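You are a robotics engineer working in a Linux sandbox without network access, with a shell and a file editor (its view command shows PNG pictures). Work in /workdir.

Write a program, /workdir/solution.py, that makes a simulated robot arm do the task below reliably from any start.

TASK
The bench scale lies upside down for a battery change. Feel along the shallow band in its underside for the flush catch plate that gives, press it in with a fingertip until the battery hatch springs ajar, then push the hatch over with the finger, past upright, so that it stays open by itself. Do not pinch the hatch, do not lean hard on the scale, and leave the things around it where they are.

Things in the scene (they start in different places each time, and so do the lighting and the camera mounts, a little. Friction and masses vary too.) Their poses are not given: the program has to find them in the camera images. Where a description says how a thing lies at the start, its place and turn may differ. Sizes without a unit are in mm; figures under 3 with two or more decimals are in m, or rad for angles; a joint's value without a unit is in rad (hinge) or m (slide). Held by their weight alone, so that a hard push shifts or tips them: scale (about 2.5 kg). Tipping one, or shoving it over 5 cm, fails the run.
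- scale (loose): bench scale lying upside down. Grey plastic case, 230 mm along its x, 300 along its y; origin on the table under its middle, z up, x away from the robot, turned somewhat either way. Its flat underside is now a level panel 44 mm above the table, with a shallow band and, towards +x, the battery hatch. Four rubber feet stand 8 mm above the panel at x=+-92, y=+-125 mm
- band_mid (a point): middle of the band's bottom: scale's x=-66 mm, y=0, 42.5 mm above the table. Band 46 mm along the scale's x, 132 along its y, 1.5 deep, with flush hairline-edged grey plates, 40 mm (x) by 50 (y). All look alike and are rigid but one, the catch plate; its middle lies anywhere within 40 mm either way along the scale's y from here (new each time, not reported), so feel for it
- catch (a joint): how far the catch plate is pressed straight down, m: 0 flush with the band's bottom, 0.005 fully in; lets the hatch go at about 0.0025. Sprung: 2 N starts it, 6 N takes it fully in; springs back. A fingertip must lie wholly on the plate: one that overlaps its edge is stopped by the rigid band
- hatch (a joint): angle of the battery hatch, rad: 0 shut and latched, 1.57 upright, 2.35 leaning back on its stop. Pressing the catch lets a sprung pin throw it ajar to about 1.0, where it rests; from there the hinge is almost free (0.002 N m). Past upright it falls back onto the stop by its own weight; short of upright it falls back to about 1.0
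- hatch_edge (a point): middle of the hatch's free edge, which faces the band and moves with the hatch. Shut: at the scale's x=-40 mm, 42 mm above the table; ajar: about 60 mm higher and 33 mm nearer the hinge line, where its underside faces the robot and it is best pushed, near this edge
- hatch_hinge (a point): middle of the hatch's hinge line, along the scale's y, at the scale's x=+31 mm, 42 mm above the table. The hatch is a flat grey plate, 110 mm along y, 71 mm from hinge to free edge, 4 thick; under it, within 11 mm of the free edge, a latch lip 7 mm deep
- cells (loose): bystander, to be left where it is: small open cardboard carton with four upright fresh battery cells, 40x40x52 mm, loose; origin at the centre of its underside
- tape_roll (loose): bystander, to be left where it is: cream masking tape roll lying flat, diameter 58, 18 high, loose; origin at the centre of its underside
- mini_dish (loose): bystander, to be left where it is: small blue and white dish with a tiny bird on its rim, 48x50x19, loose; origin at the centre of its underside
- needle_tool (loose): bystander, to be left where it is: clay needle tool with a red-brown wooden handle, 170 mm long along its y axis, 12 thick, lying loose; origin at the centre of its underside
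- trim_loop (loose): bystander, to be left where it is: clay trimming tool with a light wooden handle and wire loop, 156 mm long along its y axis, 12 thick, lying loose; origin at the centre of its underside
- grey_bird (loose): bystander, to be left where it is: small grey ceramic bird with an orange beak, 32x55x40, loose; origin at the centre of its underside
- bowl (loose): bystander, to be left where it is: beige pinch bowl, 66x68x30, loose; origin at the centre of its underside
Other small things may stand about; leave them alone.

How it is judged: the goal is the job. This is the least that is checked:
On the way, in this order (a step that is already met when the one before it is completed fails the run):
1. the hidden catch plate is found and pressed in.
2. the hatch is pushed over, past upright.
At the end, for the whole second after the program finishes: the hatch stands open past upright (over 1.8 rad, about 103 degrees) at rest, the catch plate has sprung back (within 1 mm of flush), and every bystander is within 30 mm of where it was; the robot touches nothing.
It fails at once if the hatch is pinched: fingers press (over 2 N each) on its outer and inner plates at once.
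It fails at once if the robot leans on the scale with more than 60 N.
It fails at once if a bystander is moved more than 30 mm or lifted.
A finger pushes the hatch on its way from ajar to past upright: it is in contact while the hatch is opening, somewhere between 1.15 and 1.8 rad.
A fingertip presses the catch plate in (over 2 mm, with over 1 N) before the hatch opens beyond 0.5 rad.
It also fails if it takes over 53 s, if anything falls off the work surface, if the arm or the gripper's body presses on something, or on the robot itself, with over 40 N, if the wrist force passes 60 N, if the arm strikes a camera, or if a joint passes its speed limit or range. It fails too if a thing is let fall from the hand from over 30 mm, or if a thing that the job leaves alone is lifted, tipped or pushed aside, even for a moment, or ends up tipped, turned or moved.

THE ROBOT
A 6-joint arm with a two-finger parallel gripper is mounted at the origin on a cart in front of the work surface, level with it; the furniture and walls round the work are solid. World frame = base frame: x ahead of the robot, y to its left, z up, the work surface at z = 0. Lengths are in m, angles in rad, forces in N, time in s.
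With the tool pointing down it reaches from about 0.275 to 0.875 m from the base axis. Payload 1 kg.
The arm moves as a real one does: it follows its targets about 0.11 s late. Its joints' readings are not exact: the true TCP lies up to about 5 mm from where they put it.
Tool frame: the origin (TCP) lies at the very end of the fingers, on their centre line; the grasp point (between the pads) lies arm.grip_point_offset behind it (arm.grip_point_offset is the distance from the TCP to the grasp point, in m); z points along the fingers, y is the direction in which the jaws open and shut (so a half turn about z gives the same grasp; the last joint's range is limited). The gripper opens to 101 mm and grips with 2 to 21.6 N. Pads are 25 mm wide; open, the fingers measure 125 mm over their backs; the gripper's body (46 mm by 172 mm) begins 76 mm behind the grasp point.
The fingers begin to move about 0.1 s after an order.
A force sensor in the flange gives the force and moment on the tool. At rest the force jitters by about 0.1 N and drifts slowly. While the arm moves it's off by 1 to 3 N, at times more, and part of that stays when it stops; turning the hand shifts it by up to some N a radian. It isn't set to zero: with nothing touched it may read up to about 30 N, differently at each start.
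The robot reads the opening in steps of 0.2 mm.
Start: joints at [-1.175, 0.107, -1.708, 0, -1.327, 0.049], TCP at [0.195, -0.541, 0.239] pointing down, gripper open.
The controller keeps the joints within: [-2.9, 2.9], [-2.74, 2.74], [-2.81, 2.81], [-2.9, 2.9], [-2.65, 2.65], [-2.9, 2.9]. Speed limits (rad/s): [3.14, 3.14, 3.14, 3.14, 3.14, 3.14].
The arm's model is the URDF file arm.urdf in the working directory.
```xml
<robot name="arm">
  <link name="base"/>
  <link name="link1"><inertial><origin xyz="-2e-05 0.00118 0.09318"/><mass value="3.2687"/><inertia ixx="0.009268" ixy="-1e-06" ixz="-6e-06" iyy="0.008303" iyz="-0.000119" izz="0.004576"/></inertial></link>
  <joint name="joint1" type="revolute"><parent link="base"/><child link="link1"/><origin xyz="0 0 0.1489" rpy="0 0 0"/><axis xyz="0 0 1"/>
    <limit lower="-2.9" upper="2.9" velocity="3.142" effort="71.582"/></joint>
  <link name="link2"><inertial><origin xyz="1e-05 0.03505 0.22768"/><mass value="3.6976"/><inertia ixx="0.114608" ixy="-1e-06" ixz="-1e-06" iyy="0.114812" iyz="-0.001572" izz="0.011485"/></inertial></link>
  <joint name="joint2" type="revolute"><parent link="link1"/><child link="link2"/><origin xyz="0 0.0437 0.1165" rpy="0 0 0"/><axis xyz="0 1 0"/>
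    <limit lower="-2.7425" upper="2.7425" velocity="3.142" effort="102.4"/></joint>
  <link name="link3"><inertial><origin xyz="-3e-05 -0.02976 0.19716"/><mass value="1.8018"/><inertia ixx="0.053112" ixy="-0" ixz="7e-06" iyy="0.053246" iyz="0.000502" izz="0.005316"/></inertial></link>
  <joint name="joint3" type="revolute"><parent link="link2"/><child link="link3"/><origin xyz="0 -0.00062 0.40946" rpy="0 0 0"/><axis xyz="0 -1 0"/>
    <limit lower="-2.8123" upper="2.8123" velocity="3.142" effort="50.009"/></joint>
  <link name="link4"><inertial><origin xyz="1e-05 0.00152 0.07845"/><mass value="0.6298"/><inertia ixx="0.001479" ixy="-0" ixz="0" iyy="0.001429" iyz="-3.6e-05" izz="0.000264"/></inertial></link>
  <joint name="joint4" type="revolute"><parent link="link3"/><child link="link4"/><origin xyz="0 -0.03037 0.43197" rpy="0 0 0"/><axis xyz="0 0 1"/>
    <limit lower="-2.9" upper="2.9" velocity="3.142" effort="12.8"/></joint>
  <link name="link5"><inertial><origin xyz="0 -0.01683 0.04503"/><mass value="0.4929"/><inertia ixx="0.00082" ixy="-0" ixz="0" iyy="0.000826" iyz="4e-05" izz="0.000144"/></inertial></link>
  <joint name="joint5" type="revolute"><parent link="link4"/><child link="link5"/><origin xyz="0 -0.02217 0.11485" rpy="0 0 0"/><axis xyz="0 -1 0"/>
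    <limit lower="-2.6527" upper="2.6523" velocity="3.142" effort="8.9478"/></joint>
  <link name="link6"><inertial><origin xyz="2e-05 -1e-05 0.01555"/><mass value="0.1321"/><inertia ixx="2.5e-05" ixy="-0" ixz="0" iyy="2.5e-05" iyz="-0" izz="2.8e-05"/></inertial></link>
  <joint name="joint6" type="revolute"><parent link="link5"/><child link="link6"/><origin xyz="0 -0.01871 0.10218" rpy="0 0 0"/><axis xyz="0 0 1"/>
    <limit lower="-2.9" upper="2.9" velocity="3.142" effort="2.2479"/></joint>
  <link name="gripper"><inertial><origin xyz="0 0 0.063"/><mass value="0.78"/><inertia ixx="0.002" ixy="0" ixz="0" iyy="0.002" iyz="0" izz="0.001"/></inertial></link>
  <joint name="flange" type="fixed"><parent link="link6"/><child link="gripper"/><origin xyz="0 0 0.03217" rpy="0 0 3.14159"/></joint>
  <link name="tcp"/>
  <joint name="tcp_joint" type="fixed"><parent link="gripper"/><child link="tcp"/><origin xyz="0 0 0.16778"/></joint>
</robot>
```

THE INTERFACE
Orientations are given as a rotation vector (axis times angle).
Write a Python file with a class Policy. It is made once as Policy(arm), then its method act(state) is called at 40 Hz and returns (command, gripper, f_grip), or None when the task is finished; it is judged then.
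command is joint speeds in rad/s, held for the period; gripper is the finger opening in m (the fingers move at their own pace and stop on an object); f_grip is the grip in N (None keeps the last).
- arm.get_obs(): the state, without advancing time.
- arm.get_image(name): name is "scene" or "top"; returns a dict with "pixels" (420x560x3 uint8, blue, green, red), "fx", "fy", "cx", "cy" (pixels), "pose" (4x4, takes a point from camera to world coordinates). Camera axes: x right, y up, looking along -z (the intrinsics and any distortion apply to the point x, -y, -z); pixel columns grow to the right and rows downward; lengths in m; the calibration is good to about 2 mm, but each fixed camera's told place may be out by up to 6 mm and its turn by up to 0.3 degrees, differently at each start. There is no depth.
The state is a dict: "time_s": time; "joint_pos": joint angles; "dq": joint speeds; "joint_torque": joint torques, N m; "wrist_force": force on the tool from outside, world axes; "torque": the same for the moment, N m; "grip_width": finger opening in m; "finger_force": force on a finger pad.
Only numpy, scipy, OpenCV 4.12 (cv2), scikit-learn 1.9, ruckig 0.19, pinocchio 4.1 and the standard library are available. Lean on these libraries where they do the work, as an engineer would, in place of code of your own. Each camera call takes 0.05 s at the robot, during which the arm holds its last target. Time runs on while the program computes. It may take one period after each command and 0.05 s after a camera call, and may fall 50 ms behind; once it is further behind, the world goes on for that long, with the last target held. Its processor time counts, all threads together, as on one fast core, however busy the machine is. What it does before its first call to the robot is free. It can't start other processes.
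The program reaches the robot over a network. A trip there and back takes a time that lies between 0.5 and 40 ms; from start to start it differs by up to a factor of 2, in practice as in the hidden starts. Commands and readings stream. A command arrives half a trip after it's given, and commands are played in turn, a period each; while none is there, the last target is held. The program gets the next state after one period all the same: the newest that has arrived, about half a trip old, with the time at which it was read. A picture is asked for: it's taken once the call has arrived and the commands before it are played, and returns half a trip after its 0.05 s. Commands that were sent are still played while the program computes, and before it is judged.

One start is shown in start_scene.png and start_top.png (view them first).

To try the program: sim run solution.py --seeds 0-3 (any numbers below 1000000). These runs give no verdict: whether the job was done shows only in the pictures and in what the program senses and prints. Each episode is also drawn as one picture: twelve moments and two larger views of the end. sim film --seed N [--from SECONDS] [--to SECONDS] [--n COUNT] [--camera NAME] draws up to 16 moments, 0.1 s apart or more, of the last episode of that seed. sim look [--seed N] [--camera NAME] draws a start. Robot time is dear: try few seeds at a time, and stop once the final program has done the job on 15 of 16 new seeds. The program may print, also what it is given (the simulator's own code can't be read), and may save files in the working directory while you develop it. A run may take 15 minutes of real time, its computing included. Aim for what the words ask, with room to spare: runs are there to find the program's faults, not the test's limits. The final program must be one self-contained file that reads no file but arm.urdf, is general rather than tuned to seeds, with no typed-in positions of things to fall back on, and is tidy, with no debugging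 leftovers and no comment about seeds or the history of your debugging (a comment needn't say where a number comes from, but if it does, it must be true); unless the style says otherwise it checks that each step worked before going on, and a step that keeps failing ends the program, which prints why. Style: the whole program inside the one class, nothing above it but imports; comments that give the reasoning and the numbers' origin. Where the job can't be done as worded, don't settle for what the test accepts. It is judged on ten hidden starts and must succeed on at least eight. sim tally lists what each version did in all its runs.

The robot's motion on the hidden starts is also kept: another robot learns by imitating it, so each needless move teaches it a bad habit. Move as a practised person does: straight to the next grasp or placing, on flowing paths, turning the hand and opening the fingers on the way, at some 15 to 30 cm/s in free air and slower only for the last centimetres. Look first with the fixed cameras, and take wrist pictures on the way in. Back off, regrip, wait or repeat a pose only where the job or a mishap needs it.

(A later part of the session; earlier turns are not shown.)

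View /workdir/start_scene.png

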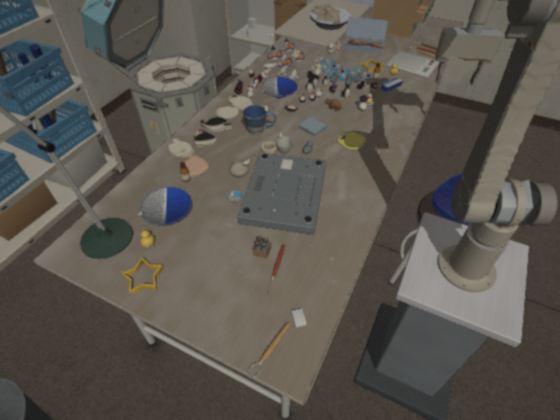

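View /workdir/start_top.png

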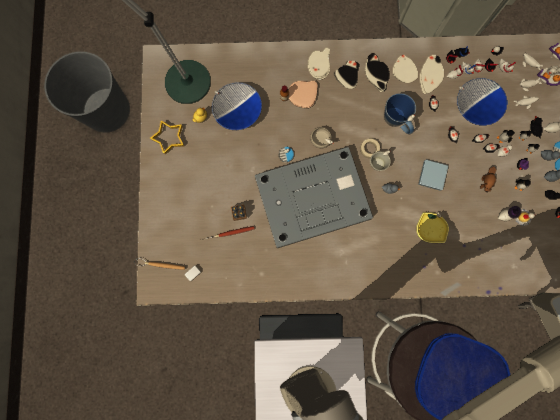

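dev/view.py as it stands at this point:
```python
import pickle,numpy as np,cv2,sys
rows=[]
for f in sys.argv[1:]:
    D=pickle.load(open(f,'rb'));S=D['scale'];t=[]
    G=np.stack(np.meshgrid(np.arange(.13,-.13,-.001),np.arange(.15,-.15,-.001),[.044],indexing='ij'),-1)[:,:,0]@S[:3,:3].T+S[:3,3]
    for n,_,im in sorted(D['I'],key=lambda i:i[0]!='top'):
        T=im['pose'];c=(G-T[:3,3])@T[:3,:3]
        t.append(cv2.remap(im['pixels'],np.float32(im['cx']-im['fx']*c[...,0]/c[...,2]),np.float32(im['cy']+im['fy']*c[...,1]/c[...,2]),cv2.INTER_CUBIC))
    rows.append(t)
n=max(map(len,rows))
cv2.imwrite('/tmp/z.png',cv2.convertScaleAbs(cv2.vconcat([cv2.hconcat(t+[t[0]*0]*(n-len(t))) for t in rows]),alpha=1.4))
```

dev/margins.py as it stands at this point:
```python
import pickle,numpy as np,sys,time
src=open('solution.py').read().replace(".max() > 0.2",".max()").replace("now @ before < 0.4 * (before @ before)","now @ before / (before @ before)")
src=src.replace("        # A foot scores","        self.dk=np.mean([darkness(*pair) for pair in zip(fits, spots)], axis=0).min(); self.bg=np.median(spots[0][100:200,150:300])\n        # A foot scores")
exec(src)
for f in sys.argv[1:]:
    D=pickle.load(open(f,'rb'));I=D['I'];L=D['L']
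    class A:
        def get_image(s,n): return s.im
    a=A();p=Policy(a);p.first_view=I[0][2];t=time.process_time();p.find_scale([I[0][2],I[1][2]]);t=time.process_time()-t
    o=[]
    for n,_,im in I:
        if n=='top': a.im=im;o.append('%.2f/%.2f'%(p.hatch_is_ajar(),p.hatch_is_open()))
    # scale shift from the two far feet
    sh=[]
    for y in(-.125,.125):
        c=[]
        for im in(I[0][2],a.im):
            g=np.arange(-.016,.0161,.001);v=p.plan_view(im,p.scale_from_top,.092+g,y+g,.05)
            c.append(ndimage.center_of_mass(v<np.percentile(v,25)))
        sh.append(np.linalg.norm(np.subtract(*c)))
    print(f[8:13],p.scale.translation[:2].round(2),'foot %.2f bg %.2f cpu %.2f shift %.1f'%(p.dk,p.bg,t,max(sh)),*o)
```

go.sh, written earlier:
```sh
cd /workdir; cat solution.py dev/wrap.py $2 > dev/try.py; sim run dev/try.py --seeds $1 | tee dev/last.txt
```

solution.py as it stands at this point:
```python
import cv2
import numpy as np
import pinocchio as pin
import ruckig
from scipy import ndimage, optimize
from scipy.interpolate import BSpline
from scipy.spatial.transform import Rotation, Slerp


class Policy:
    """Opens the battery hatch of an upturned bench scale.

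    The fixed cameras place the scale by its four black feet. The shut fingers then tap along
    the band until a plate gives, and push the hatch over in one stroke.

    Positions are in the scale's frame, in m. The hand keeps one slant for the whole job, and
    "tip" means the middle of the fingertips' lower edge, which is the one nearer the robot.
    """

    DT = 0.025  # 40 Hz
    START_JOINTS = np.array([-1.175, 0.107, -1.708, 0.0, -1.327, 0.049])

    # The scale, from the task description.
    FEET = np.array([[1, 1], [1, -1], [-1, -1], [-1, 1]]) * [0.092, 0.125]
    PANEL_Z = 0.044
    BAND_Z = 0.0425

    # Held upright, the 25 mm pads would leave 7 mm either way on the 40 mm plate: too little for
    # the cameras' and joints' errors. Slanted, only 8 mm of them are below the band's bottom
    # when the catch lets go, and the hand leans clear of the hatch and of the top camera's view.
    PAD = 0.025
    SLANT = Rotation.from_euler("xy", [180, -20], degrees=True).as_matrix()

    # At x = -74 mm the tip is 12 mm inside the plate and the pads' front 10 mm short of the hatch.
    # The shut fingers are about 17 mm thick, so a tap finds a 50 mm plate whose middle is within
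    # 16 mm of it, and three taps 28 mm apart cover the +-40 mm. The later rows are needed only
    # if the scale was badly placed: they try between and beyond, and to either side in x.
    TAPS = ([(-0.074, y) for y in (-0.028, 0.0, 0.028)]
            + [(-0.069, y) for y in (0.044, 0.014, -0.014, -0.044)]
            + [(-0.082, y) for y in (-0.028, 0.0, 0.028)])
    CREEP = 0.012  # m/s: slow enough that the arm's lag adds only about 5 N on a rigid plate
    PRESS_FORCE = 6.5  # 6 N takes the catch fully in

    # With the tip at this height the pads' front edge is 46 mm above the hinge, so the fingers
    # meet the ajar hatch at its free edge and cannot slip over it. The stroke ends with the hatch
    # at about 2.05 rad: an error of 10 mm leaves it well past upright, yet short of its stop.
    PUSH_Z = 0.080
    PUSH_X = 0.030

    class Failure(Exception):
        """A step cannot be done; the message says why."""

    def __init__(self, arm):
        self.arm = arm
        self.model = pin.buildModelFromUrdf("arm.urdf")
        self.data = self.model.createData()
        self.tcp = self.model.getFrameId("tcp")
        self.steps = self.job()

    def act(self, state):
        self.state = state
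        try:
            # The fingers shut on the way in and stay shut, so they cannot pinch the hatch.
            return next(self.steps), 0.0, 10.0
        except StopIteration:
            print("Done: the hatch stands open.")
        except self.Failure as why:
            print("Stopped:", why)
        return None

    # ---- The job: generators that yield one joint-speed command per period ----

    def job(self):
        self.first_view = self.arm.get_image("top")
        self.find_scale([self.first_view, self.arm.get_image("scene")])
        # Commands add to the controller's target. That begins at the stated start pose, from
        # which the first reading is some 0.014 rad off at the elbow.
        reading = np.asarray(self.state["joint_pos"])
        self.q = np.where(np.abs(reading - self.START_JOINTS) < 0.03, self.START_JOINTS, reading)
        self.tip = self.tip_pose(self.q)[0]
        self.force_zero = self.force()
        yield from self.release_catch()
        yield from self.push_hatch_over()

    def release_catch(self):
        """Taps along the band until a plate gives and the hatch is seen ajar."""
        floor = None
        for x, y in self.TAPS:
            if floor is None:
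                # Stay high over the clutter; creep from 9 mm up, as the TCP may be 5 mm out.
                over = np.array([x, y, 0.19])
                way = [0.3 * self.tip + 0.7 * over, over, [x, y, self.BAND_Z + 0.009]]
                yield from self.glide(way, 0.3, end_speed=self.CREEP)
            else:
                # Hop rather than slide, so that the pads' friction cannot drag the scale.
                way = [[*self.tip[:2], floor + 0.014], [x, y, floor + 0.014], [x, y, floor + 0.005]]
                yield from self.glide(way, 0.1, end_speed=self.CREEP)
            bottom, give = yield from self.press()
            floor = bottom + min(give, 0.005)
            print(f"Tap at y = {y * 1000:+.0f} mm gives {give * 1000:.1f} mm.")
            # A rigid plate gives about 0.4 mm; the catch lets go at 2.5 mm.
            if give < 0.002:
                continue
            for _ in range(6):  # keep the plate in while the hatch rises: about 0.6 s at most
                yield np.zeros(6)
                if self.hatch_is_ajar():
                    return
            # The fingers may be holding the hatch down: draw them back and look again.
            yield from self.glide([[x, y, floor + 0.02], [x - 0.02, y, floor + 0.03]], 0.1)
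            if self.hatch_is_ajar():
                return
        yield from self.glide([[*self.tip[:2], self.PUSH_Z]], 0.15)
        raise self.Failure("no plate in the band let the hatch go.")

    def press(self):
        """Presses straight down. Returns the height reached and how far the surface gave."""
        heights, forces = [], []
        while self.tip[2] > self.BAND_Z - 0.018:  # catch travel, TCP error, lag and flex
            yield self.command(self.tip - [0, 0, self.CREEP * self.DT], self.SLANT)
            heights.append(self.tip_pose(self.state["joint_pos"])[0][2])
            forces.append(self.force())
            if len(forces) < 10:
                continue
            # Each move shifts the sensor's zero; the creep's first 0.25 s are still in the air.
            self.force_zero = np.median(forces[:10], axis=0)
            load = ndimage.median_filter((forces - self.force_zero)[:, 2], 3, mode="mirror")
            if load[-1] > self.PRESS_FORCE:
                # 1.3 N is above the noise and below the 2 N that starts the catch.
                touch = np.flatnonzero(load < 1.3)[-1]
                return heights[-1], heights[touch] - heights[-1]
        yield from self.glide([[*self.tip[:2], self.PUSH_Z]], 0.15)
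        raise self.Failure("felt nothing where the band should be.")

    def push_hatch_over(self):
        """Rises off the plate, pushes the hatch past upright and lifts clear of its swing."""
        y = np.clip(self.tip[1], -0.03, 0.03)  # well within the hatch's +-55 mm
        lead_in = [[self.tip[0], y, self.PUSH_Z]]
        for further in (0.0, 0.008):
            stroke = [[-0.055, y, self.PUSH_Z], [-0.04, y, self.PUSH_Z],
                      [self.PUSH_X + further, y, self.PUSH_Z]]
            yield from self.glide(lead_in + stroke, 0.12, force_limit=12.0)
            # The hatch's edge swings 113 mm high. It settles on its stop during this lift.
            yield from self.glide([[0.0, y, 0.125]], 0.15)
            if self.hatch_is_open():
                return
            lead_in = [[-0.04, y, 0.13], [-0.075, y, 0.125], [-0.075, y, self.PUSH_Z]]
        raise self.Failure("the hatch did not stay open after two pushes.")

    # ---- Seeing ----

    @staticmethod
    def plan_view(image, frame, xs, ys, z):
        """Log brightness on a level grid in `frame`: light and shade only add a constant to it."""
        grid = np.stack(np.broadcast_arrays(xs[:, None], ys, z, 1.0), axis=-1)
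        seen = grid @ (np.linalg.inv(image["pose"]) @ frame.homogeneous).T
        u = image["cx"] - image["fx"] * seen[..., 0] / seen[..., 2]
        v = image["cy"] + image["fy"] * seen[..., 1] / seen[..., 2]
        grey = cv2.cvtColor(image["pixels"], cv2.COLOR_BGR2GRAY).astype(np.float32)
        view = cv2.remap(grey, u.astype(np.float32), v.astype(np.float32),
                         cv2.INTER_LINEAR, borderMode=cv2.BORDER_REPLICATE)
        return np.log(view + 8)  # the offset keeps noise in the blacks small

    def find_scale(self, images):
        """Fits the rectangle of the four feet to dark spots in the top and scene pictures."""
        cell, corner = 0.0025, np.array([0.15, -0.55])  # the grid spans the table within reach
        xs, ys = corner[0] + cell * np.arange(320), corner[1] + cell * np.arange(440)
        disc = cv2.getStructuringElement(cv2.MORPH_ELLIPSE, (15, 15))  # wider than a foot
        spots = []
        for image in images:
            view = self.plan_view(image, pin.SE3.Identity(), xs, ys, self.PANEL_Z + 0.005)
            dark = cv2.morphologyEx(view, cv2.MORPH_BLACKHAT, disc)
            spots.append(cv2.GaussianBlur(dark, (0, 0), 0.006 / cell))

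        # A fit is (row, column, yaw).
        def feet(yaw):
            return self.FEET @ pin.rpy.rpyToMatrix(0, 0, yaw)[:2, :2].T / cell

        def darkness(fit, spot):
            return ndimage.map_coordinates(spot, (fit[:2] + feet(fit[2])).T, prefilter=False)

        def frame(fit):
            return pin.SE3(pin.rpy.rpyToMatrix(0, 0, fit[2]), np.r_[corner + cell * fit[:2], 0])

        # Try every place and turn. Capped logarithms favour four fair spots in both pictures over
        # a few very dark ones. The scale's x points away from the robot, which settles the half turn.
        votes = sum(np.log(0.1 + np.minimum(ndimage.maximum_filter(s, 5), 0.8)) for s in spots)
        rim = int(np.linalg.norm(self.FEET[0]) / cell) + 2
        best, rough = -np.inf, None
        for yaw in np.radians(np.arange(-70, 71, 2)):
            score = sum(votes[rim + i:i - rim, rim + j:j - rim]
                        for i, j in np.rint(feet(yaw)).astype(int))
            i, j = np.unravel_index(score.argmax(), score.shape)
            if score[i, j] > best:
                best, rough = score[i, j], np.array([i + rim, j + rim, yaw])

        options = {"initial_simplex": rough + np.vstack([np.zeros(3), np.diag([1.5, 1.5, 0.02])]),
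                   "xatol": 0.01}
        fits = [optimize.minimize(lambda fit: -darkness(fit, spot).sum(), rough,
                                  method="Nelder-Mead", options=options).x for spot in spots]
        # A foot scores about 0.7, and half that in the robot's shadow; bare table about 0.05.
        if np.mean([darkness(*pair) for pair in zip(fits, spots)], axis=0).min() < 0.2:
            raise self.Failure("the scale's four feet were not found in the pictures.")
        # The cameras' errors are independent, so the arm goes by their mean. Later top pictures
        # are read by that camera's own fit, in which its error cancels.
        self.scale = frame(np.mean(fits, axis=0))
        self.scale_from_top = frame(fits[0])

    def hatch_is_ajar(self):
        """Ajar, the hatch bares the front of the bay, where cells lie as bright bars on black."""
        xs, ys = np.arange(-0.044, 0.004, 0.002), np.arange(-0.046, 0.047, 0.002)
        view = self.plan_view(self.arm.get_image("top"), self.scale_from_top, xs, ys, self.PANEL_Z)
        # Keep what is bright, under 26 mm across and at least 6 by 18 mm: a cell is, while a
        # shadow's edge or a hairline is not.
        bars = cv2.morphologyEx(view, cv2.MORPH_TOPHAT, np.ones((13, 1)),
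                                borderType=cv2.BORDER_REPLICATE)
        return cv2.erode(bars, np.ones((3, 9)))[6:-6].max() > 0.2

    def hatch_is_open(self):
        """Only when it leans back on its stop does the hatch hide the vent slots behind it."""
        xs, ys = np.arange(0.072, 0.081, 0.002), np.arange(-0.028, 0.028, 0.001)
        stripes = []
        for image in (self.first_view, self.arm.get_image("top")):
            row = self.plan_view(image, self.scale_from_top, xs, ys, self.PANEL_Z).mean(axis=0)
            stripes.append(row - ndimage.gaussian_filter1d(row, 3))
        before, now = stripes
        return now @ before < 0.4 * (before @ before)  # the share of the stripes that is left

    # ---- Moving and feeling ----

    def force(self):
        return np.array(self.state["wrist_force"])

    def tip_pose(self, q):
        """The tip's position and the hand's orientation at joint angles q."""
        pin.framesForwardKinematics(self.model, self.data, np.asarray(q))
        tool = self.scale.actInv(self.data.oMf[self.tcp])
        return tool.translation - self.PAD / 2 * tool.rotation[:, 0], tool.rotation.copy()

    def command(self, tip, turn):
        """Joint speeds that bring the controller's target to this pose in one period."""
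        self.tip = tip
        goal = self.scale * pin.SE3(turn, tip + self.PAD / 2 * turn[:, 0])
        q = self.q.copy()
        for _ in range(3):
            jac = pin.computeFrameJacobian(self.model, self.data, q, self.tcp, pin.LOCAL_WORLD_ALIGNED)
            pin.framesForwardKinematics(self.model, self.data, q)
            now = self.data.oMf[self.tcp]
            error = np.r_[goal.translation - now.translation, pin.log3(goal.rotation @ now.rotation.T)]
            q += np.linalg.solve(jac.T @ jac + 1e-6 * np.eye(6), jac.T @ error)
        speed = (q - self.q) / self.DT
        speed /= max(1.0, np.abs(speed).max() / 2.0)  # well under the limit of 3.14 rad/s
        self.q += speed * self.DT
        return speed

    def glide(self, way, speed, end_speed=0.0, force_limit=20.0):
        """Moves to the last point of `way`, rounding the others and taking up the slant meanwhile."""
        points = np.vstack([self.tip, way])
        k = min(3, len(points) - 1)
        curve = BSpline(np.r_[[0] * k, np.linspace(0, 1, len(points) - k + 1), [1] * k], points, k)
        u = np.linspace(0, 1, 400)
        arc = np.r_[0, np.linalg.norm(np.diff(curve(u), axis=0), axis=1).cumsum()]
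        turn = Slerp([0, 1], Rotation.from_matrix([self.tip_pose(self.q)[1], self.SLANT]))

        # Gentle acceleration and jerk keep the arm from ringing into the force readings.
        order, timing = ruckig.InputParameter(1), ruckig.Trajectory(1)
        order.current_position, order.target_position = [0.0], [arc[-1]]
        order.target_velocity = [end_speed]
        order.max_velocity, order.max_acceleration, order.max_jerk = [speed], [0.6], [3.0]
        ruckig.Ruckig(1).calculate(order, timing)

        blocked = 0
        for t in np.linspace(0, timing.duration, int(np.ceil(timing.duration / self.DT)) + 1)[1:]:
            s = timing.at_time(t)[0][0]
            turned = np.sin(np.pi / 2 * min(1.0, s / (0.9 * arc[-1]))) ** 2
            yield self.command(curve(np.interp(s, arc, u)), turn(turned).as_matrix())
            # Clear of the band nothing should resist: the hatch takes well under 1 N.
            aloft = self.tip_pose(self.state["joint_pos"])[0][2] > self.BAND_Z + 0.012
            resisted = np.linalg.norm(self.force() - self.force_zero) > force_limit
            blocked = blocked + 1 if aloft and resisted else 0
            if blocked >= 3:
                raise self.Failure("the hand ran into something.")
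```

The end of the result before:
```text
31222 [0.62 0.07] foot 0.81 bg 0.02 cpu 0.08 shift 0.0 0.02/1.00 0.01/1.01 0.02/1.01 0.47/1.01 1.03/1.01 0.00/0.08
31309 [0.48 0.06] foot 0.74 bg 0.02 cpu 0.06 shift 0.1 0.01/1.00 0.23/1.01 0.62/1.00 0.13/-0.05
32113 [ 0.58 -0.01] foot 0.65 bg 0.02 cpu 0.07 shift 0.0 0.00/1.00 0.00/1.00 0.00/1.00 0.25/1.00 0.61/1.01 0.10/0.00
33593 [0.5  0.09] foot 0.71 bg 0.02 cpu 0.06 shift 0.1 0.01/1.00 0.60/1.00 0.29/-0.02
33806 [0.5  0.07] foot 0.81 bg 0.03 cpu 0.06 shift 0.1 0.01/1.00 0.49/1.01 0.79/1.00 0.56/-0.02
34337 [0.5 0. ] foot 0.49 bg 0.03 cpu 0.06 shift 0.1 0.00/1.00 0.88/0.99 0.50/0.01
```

```bash
cd /workdir; python3 - <<'E'
s=open('solution.py').read()
def r(a,b):
    global s
    assert s.count(a)==1,a
    s=s.replace(a,b)
r("# At x = -74 mm the tip is 12 mm inside the plate and the pads' front 10 mm short of the hatch.","# At x = -76 mm the tip is 10 mm inside the plate and the pads' front 12 mm short of the hatch.")
r("(-0.074, y)","(-0.076, y)");r("(-0.069, y)","(-0.071, y)");r("(-0.082, y)","(-0.084, y)")
r("if the scale was badly placed","if the scale was badly located")
r("        return cv2.erode(bars, np.ones((3, 9)))[6:-6].max() > 0.2","        return cv2.erode(bars, np.ones((3, 9)))[6:-6].max() > 0.12")
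r("shadow's edge or a hairline is not.","shadow's edge or a hairline is not. Shut scores about 0.02, ajar 0.2 to 1.")
r("bare table about 0.05","bare table about 0.02")
r("""        # The cameras' errors are independent, so the arm goes by their mean. Later top pictures
        # are read by that camera's own fit, in which its error cancels.
        self.scale = frame(np.mean(fits, axis=0))""","""        # The cameras' errors are independent, so the arm goes by their mean, with less weight on
        # the scene camera, whose slanting view stretches its errors over the table. Later top
        # pictures are read by the top camera's own fit, in which its error cancels.
        self.scale = frame(np.average(fits, axis=0, weights=[0.65, 0.35]))""")
r("at about 2.05 rad","at about 2 rad")
open('solution.py','w').write(s)
E
cat > dev/fault.py <<'E'

class Policy(Policy):
    def find_scale(s,i):
        super().find_scale(i); s.scale=s.scale*pin.SE3(np.eye(3),np.array([DX,0,0]))
    def glide(s,way,speed,**k):
        if k.get('force_limit') and not hasattr(s,'once') and DX<0:
            s.once=1; way[-1][0]=-0.008
        yield from super().glide(way,speed,**k)
E
(cat dev/fault.py; echo DX=-0.015) > dev/f1.py; (cat dev/fault.py; echo DX=0.013) > dev/f2.py
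bash dev/go.sh 30 dev/f1.py; A=$(grep -o 'dev/log.*pkl' dev/last.txt); bash dev/go.sh 31 dev/f2.py; B=$(grep -o 'dev/log.*pkl' dev/last.txt); python3 dev/view.py $A $B; python3 dev/margins.py $A $B
```

View /tmp/z.png

```text
seed 30: ran (19.11 s)
  peaks (forces smoothed over 0.04 s; joint_speed as a share of its limit): {'wrist_N': 15.01, 'joint_speed': 0.27}
  printed:
    Tap at y = -28 mm gives 0.5 mm.
    Tap at y = +0 mm gives 0.5 mm.
    Tap at y = +28 mm gives 0.5 mm.
    Tap at y = +44 mm gives 0.9 mm.
    Tap at y = +14 mm gives 0.9 mm.
    Tap at y = -14 mm gives 0.6 mm.
    Tap at y = -44 mm gives 0.7 mm.
    Tap at y = -28 mm gives 0.5 mm.
    Tap at y = +0 mm gives 0.5 mm.
    Tap at y = +28 mm gives 0.5 mm.
    Stopped: no plate in the band let the hatch go.
    dev/log_30331.pkl
seed 30 drawn, picture: /workdir/pics/film_8_30.png
1 run
seed 31: ran (22.0 s)
  peaks (forces smoothed over 0.04 s; joint_speed as a share of its limit): {'wrist_N': 13.67, 'joint_speed': 0.19}
  printed:
    Tap at y = -28 mm gives 0.4 mm.
    Tap at y = +0 mm gives 3.5 mm.
    Tap at y = +28 mm gives 0.7 mm.
    Tap at y = +44 mm gives 0.3 mm.
    Tap at y = +14 mm gives 0.5 mm.
    Tap at y = -14 mm gives 0.6 mm.
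    Tap at y = -44 mm gives 0.7 mm.
    Tap at y = -28 mm gives 0.6 mm.
    Tap at y = +0 mm gives 3.4 mm.
    Done: the hatch stands open.
    dev/log_30801.pkl
seed 31 drawn, picture: /workdir/pics/film_9_31.png
1 run
30331 [0.52 0.01] foot 0.77 bg 0.04 cpu 0.06 shift 0.0 0.00/1.00
30801 [ 0.6  -0.05] foot 0.83 bg 0.03 cpu 0.05 shift 0.1 0.00/1.00 0.00/1.00 0.00/1.01 0.00/1.00 0.00/1.00 0.00/1.00 0.00/1.00 0.00/1.00 1.00/1.00 1.00/0.05
```

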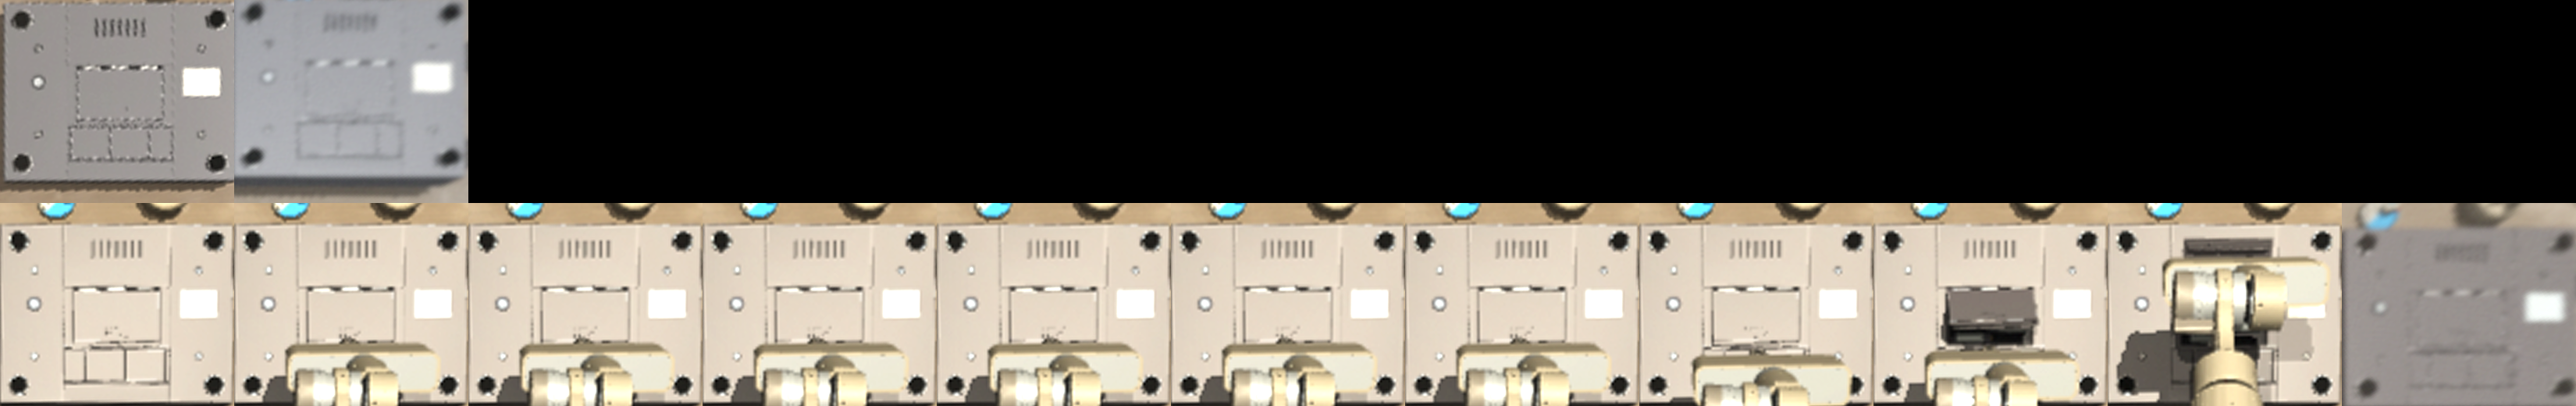

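```bash
cd /workdir; python3 -c "
import pickle,numpy as np
from scipy import ndimage
for f in ('30801','30331'):
  D=pickle.load(open('dev/log_%s.pkl'%f,'rb'));L=D['L']
  for (s,) in ndimage.find_objects(ndimage.label(L[:,6]<.046)[0]):
    S=L[s];k=S[:,6].argmin();print('TAP',(S[k,4:7]*1e3).round(1),(S[k,7:10]-S[0,7:10]).round(1))
    if f=='30801' and abs(S[k,5])<.02:print(' '.join('%.1f:%.1f'%(r[6]*1e3,r[9]-L[0,9]) for r in L[s.start-8:s.start+k][:50]))
exec(open('solution.py').read())
for f in ('30801','30331'):
  I=pickle.load(open('dev/log_%s.pkl'%f,'rb'))['I'];p=Policy(None);p.find_scale([I[0][2],I[1][2]]);print(p.scale.actInv(p.scale_from_top).translation)
"
```

```text
TAP [-75.4 -28.1  41.7] [-7.4  0.3 10.5]
TAP [-75.3   0.   38.8] [-7.9  0.6 11.6]
47.7:-0.8 47.4:-0.5 47.2:-0.0 47.0:-0.1 46.8:-0.6 46.6:-0.4 46.3:-1.0 46.0:-0.9 45.7:-1.2 45.4:-1.7 45.1:-0.8 44.8:-0.7 44.5:-0.7 44.1:-1.3 43.8:-1.1 43.5:-1.1 43.2:-1.2 42.9:-0.7 42.7:-0.4 42.4:-0.6 42.1:1.0 42.1:1.6 42.1:2.1 42.0:1.9 41.6:2.1 41.2:2.3 40.9:2.4 40.6:2.6 40.4:2.4 40.1:2.8 39.8:3.2 39.5:3.2 39.2:3.5 39.0:5.0 39.1:5.0 39.0:6.8 38.9:8.0 38.9:8.3 38.8:10.4 38.8:10.7 38.8:10.7 38.8:10.8 38.8:10.4 38.8:10.6
TAP [-75.2  28.1  38.8] [-6.9  0.3 10.8]
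TAP [-70.4  44.1  41.8] [-5.9  0.3 10.6]
TAP [-70.3  13.8  40.5] [-6.3  0.9 11.5]
47.8:-1.0 47.6:-1.0 47.4:-1.1 47.2:-0.9 47.0:-1.0 46.7:-0.9 46.4:-1.0 46.1:-0.6 45.8:-1.0 45.6:-1.0 45.2:-0.9 44.9:-1.2 44.5:-1.0 44.2:-0.6 43.8:-0.6 43.4:-0.9 43.1:-0.4 42.7:-1.0 42.4:-0.8 42.1:-0.7 41.8:-0.9 41.5:-1.2 41.1:-1.0 40.9:0.4 40.9:1.1 40.9:1.5 40.8:2.8 40.7:4.0 40.7:4.9 40.7:6.0 40.6:7.1 40.6:8.0 40.5:9.2 40.5:9.7 40.5:10.3 40.5:10.3
TAP [-69.7 -14.2  41.5] [-5.6  1.1 11.2]
47.9:-2.0 47.2:-2.0 46.7:-1.9 46.5:-1.9 46.3:-1.7 46.3:-1.5 46.2:-1.0 46.0:-0.9 45.7:-1.4 45.3:-1.3 45.0:-1.5 44.6:-0.7 44.4:-0.8 44.2:-1.3 44.1:-0.9 43.9:-1.1 43.8:-0.8 43.5:-1.1 43.2:-0.6 42.7:-0.4 42.3:-0.7 42.0:1.3 42.1:1.0 42.1:1.5 41.9:3.2 41.9:4.3 41.8:4.9 41.8:6.0 41.7:6.9 41.6:7.9 41.6:9.0 41.6:9.4 41.5:10.0 41.5:9.6 41.5:9.5
TAP [-69.8 -44.3  41.7] [-6.1  1.2 10.7]
TAP [-83.3 -28.   41.7] [-6.1  1.4 10.7]
TAP [-83.5  -0.   36.5] [-5.6  0.8 11.6]
47.8:-1.6 47.5:-1.7 47.3:-2.0 47.1:-1.5 46.8:-1.1 46.6:-1.0 46.4:-1.4 46.1:-1.4 45.8:-1.4 45.5:-1.8 45.2:-1.2 44.9:-0.8 44.5:-0.6 44.2:-0.7 43.9:-0.5 43.6:-0.4 43.3:-0.4 43.0:-1.0 42.7:-0.8 42.4:-1.2 42.1:-1.3 41.8:-2.0 41.5:-1.0 41.2:-1.1 40.9:-0.9 40.6:-1.1 40.3:-0.6 40.0:-0.8 39.8:0.5 39.6:0.8 39.6:1.3 39.5:1.9 39.3:2.7 39.2:3.0 38.9:3.8 38.7:3.0 38.4:3.6 38.1:3.7 37.7:4.0 37.4:4.4 37.1:4.7 36.8:5.6 36.7:7.5 36.7:7.0 36.5:9.9 36.5:10.1
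TAP [-75.4 -27.9  43.1] [-8.4  2.3 12.8]
TAP [-75.3   0.2  43.2] [-8.5  0.5 12.4]
TAP [-75.3  28.4  43.2] [-8.2 -0.  12.8]
TAP [-70.1  44.4  41.7] [-6.5 -0.3 10.7]
TAP [-70.3  14.2  41.6] [-7.1  0.8 11.8]
TAP [-70.3 -13.9  41.5] [-7.4  0.8 12.1]
TAP [-70.2 -43.9  41.3] [-7.9  2.  12.5]
TAP [-83.4 -27.8  43.1] [-8.5  1.  12.9]
TAP [-83.3   0.3  43.1] [-9.   1.8 13. ]
TAP [-83.3  28.4  43.2] [-8.   1.3 12.5]
[0.00158048 0.00198218 0.        ]
[-0.00211849 -0.00188666  0.        ]
```

```bash
cd /workdir; python3 - <<'E'
s=open('solution.py').read()
def r(a,b):
    global s
    assert s.count(a)==1,a
    s=s.replace(a,b)
a=s.index("    # The shut fingers are about 17");b=s.index("    CREEP =")
s=s[:a]+'''    # The shut fingers are about 16 mm thick, so a tap finds a 50 mm plate whose middle is within
    # 17 mm of it, and three taps 30 mm apart cover the +-40 mm. The other taps are needed only
    # if the scale was badly located: first the band's ends, then a row to either side.
    TAPS = ([(-0.076, y) for y in (-0.03, 0.0, 0.03, 0.046, -0.046)]
            + [(-0.064, y) for y in (-0.03, 0.0, 0.03)]
            + [(-0.088, y) for y in (0.03, 0.0, -0.03)])
'''+s[b:]
r("floor = None\n","floor = None  # the band's height as felt\n")
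r("floor = bottom + min(give, 0.005)","floor = max(floor or 0.0, bottom + min(give, 0.005))")
r("""            # The fingers may be holding the hatch down: draw them back and look again.
            yield from self.glide([[x, y, floor + 0.02], [x - 0.02, y, floor + 0.03]], 0.1)
            if self.hatch_is_ajar():
                return
""","""            # A part stroke means that the fingers met the plate's edge, so the search goes on.
            # After a full one they may be holding the hatch down: draw back and look again.
            if give > 0.004:
                yield from self.glide([[x, y, floor + 0.02], [x - 0.02, y, floor + 0.03]], 0.1)
                if self.hatch_is_ajar():
                    return
""")
r("""y = np.clip(self.tip[1], -0.03, 0.03)  # well within the hatch's +-55 mm""","""y = np.clip(self.tip[1], -0.035, 0.035)  # well within the hatch's +-55 mm""")
r("about 0.4 mm;","about 0.5 mm;")
r("adds only about 5 N","adds only some 5 N")
r("(0.0, 0.008)","(0.0, 0.010)")
open('solution.py','w').write(s)
E
bash dev/go.sh 30 dev/f1.py; A=$(grep -o 'dev/log.*pkl' dev/last.txt); python3 dev/view.py $A; python3 dev/margins.py $A
```

View /tmp/z.png

```text
seed 30: ran (22.04 s)
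  peaks (forces smoothed over 0.04 s; joint_speed as a share of its limit): {'wrist_N': 15.67, 'joint_speed': 0.27}
  printed:
    Tap at y = -30 mm gives 0.5 mm.
    Tap at y = +0 mm gives 0.5 mm.
    Tap at y = +30 mm gives 0.5 mm.
    Tap at y = +46 mm gives 0.5 mm.
    Tap at y = -46 mm gives 0.4 mm.
    Tap at y = -30 mm gives 0.4 mm.
    Tap at y = +0 mm gives 0.4 mm.
    Tap at y = +30 mm gives 5.6 mm.
    Done: the hatch stands open.
    dev/log_30331.pkl
seed 30 drawn, picture: /workdir/pics/film_10_30.png
1 run
30331 [0.52 0.01] foot 0.77 bg 0.04 cpu 0.08 shift 0.1 0.00/1.00 1.00/1.00 0.00/1.00 0.00/0.04
```

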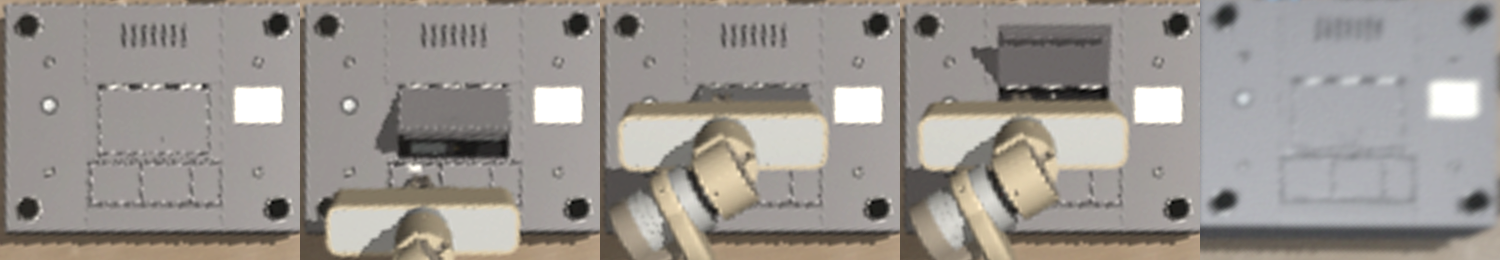

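```bash
cd /workdir; sim run solution.py --seeds 500-507 | tee dev/final1.txt
```

```text
seed 500: ran (10.43 s)
  peaks (forces smoothed over 0.04 s; joint_speed as a share of its limit): {'wrist_N': 12.32, 'joint_speed': 0.28}
  printed:
    Tap at y = -30 mm gives 0.5 mm.
    Tap at y = +0 mm gives 5.5 mm.
    Done: the hatch stands open.
seed 501: ran (11.43 s)
  peaks (forces smoothed over 0.04 s; joint_speed as a share of its limit): {'wrist_N': 13.98, 'joint_speed': 0.2}
  printed:
    Tap at y = -30 mm gives 0.4 mm.
    Tap at y = +0 mm gives 0.7 mm.
    Tap at y = +30 mm gives 5.7 mm.
    Done: the hatch stands open.
seed 502: ran (10.06 s)
  peaks (forces smoothed over 0.04 s; joint_speed as a share of its limit): {'wrist_N': 13.65, 'joint_speed': 0.2}
  printed:
    Tap at y = -30 mm gives 0.4 mm.
    Tap at y = +0 mm gives 5.5 mm.
    Done: the hatch stands open.
seed 503: ran (9.79 s)
  peaks (forces smoothed over 0.04 s; joint_speed as a share of its limit): {'wrist_N': 13.63, 'joint_speed': 0.25}
  printed:
    Tap at y = -30 mm gives 0.6 mm.
    Tap at y = +0 mm gives 5.8 mm.
    Done: the hatch stands open.
seed 504: ran (8.34 s)
  peaks (forces smoothed over 0.04 s; joint_speed as a share of its limit): {'wrist_N': 13.71, 'joint_speed': 0.22}
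  printed:
    Tap at y = -30 mm gives 5.5 mm.
    Done: the hatch stands open.
seed 505: ran (10.09 s)
  peaks (forces smoothed over 0.04 s; joint_speed as a share of its limit): {'wrist_N': 12.07, 'joint_speed': 0.23}
  printed:
    Tap at y = -30 mm gives 0.4 mm.
    Tap at y = +0 mm gives 5.6 mm.
    Done: the hatch stands open.
seed 506: ran (9.66 s)
  peaks (forces smoothed over 0.04 s; joint_speed as a share of its limit): {'wrist_N': 13.75, 'joint_speed': 0.26}
  printed:
    Tap at y = -30 mm gives 0.4 mm.
    Tap at y = +0 mm gives 5.0 mm.
    Done: the hatch stands open.
seed 507: ran (9.98 s)
  peaks (forces smoothed over 0.04 s; joint_speed as a share of its limit): {'wrist_N': 13.37, 'joint_speed': 0.24}
  printed:
    Tap at y = -30 mm gives 0.3 mm.
    Tap at y = +0 mm gives 5.5 mm.
    Done: the hatch stands open.
seed 500 drawn, picture: /workdir/pics/film_18_500.png
seed 501 drawn, picture: /workdir/pics/film_18_501.png
seed 502 drawn, picture: /workdir/pics/film_18_502.png
seed 503 drawn, picture: /workdir/pics/film_18_503.png
seed 504 drawn, picture: /workdir/pics/film_18_504.png
seed 505 drawn, picture: /workdir/pics/film_18_505.png
seed 506 drawn, picture: /workdir/pics/film_18_506.png
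seed 507 drawn, picture: /workdir/pics/film_18_507.png
8 run
```

```bash
cd /workdir; sim run solution.py --seeds 508-515 | tee dev/final2.txt; python3 -c "
import cv2,re
fs=re.findall(r'/workdir/pics/\S+',open('dev/final1.txt').read()+open('dev/final2.txt').read())
t=[cv2.resize(cv2.imread(f)[790:1030,170:440],None,fx=1.6,fy=1.6) for f in fs]
cv2.imwrite('/tmp/z.png',cv2.vconcat([cv2.hconcat(t[i:i+4]) for i in range(0,16,4)]))"; sim tally
```

View /tmp/z.png

View /workdir/pics/film_18_501.png

```text
seed 508: ran (11.39 s)
  peaks (forces smoothed over 0.04 s; joint_speed as a share of its limit): {'wrist_N': 13.64, 'joint_speed': 0.25}
  printed:
    Tap at y = -30 mm gives 0.5 mm.
    Tap at y = +0 mm gives 0.6 mm.
    Tap at y = +30 mm gives 5.5 mm.
    Done: the hatch stands open.
seed 509: ran (11.86 s)
  peaks (forces smoothed over 0.04 s; joint_speed as a share of its limit): {'wrist_N': 13.74, 'joint_speed': 0.31}
  printed:
    Tap at y = -30 mm gives 0.6 mm.
    Tap at y = +0 mm gives 0.6 mm.
    Tap at y = +30 mm gives 5.6 mm.
    Done: the hatch stands open.
seed 510: ran (11.41 s)
  peaks (forces smoothed over 0.04 s; joint_speed as a share of its limit): {'wrist_N': 15.49, 'joint_speed': 0.28}
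  printed:
    Tap at y = -30 mm gives 0.5 mm.
    Tap at y = +0 mm gives 0.7 mm.
    Tap at y = +30 mm gives 5.7 mm.
    Done: the hatch stands open.
seed 511: ran (10.01 s)
  peaks (forces smoothed over 0.04 s; joint_speed as a share of its limit): {'wrist_N': 13.77, 'joint_speed': 0.28}
  printed:
    Tap at y = -30 mm gives 0.7 mm.
    Tap at y = +0 mm gives 5.8 mm.
    Done: the hatch stands open.
seed 512: ran (11.4 s)
  peaks (forces smoothed over 0.04 s; joint_speed as a share of its limit): {'wrist_N': 14.9, 'joint_speed': 0.26}
  printed:
    Tap at y = -30 mm gives 0.5 mm.
    Tap at y = +0 mm gives 0.5 mm.
    Tap at y = +30 mm gives 5.5 mm.
    Done: the hatch stands open.
seed 513: ran (11.53 s)
  peaks (forces smoothed over 0.04 s; joint_speed as a share of its limit): {'wrist_N': 12.74, 'joint_speed': 0.2}
  printed:
    Tap at y = -30 mm gives 0.4 mm.
    Tap at y = +0 mm gives 0.4 mm.
    Tap at y = +30 mm gives 5.6 mm.
    Done: the hatch stands open.
seed 514: ran (11.54 s)
  peaks (forces smoothed over 0.04 s; joint_speed as a share of its limit): {'wrist_N': 13.41, 'joint_speed': 0.23}
  printed:
    Tap at y = -30 mm gives 0.5 mm.
    Tap at y = +0 mm gives 0.6 mm.
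    Tap at y = +30 mm gives 5.4 mm.
    Done: the hatch stands open.
seed 515: ran (11.36 s)
  peaks (forces smoothed over 0.04 s; joint_speed as a share of its limit): {'wrist_N': 14.35, 'joint_speed': 0.24}
  printed:
    Tap at y = -30 mm gives 0.4 mm.
    Tap at y = +0 mm gives 0.8 mm.
    Tap at y = +30 mm gives 5.7 mm.
    Done: the hatch stands open.
seed 508 drawn, picture: /workdir/pics/film_26_508.png
seed 509 drawn, picture: /workdir/pics/film_26_509.png
seed 510 drawn, picture: /workdir/pics/film_26_510.png
seed 511 drawn, picture: /workdir/pics/film_26_511.png
seed 512 drawn, picture: /workdir/pics/film_26_512.png
seed 513 drawn, picture: /workdir/pics/film_26_513.png
seed 514 drawn, picture: /workdir/pics/film_26_514.png
seed 515 drawn, picture: /workdir/pics/film_26_515.png
8 run
version 1, dev/peek.py: 1 runs, on seeds 0; peak wrist force 1 N, highest fall 0 mm, largest shift of a thing to be left alone 0 mm
version 2, dev/try.py: 2 runs, on seeds 20-21; peak wrist force 13 N, highest fall 0 mm, largest shift of a thing to be left alone 0 mm
version 3, dev/try.py: 1 runs, on seeds 14; peak wrist force 13 N, highest fall 0 mm, largest shift of a thing to be left alone 0 mm
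version 4, dev/try.py: 3 runs, on seeds 6-8; peak wrist force 14 N, highest fall 0 mm, largest shift of a thing to be left alone 0 mm
version 5, dev/try.py: 1 runs, on seeds 30; peak wrist force 15 N, highest fall 0 mm, largest shift of a thing to be left alone 0 mm
version 6, dev/try.py: 1 runs, on seeds 31; peak wrist force 14 N, highest fall 0 mm, largest shift of a thing to be left alone 0 mm
version 7, dev/try.py: 1 runs, on seeds 30; peak wrist force 16 N, highest fall 0 mm, largest shift of a thing to be left alone 0 mm
version 8, solution.py as it stands: 16 runs, on seeds 500-515; peak wrist force 16 N, highest fall 0 mm, largest shift of a thing to be left alone 0 mm
```

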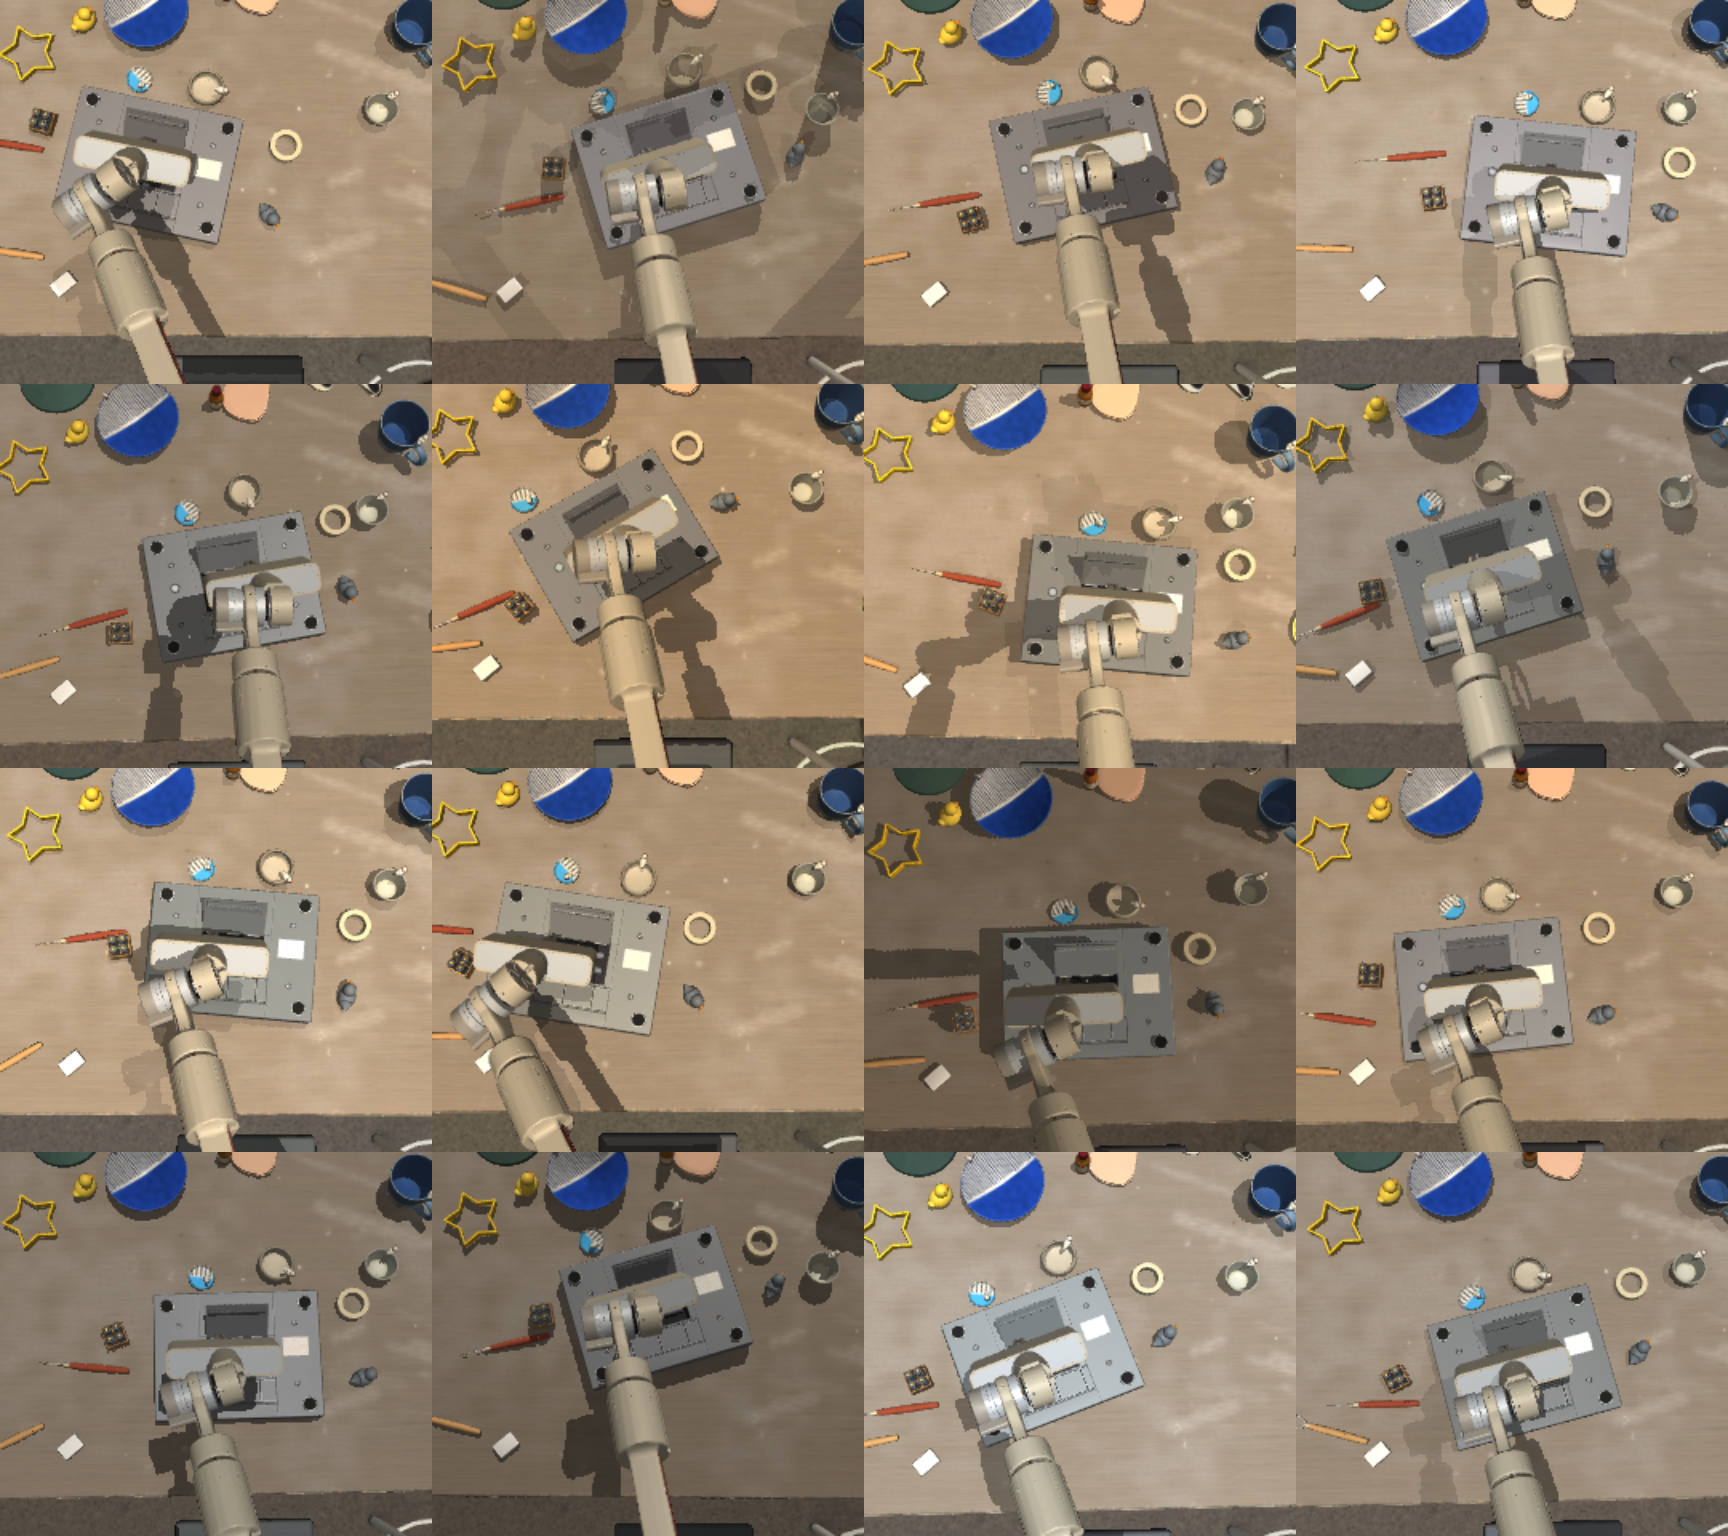

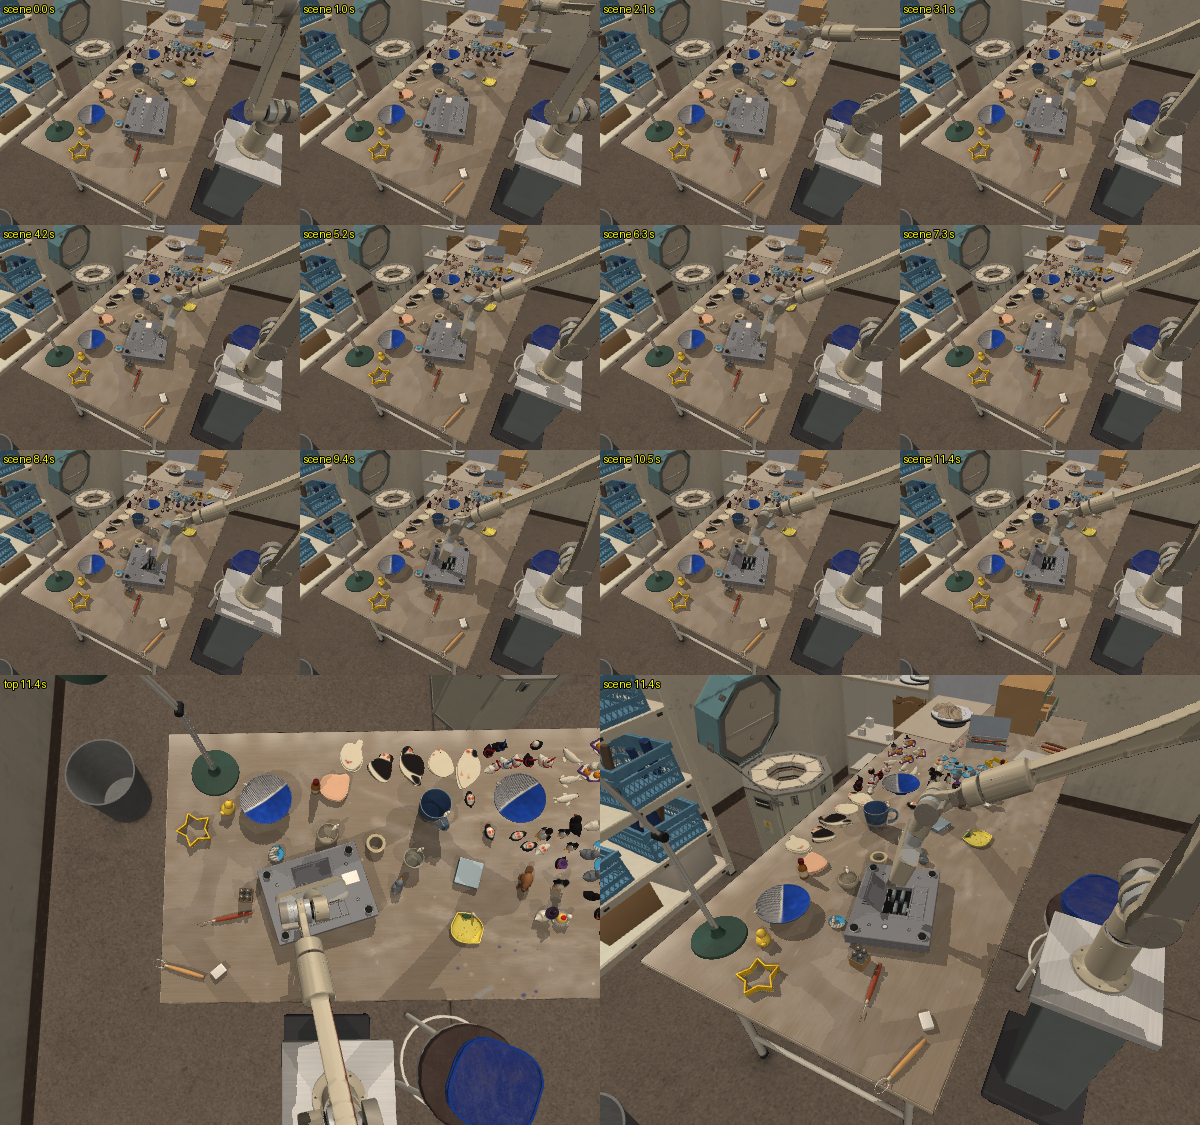

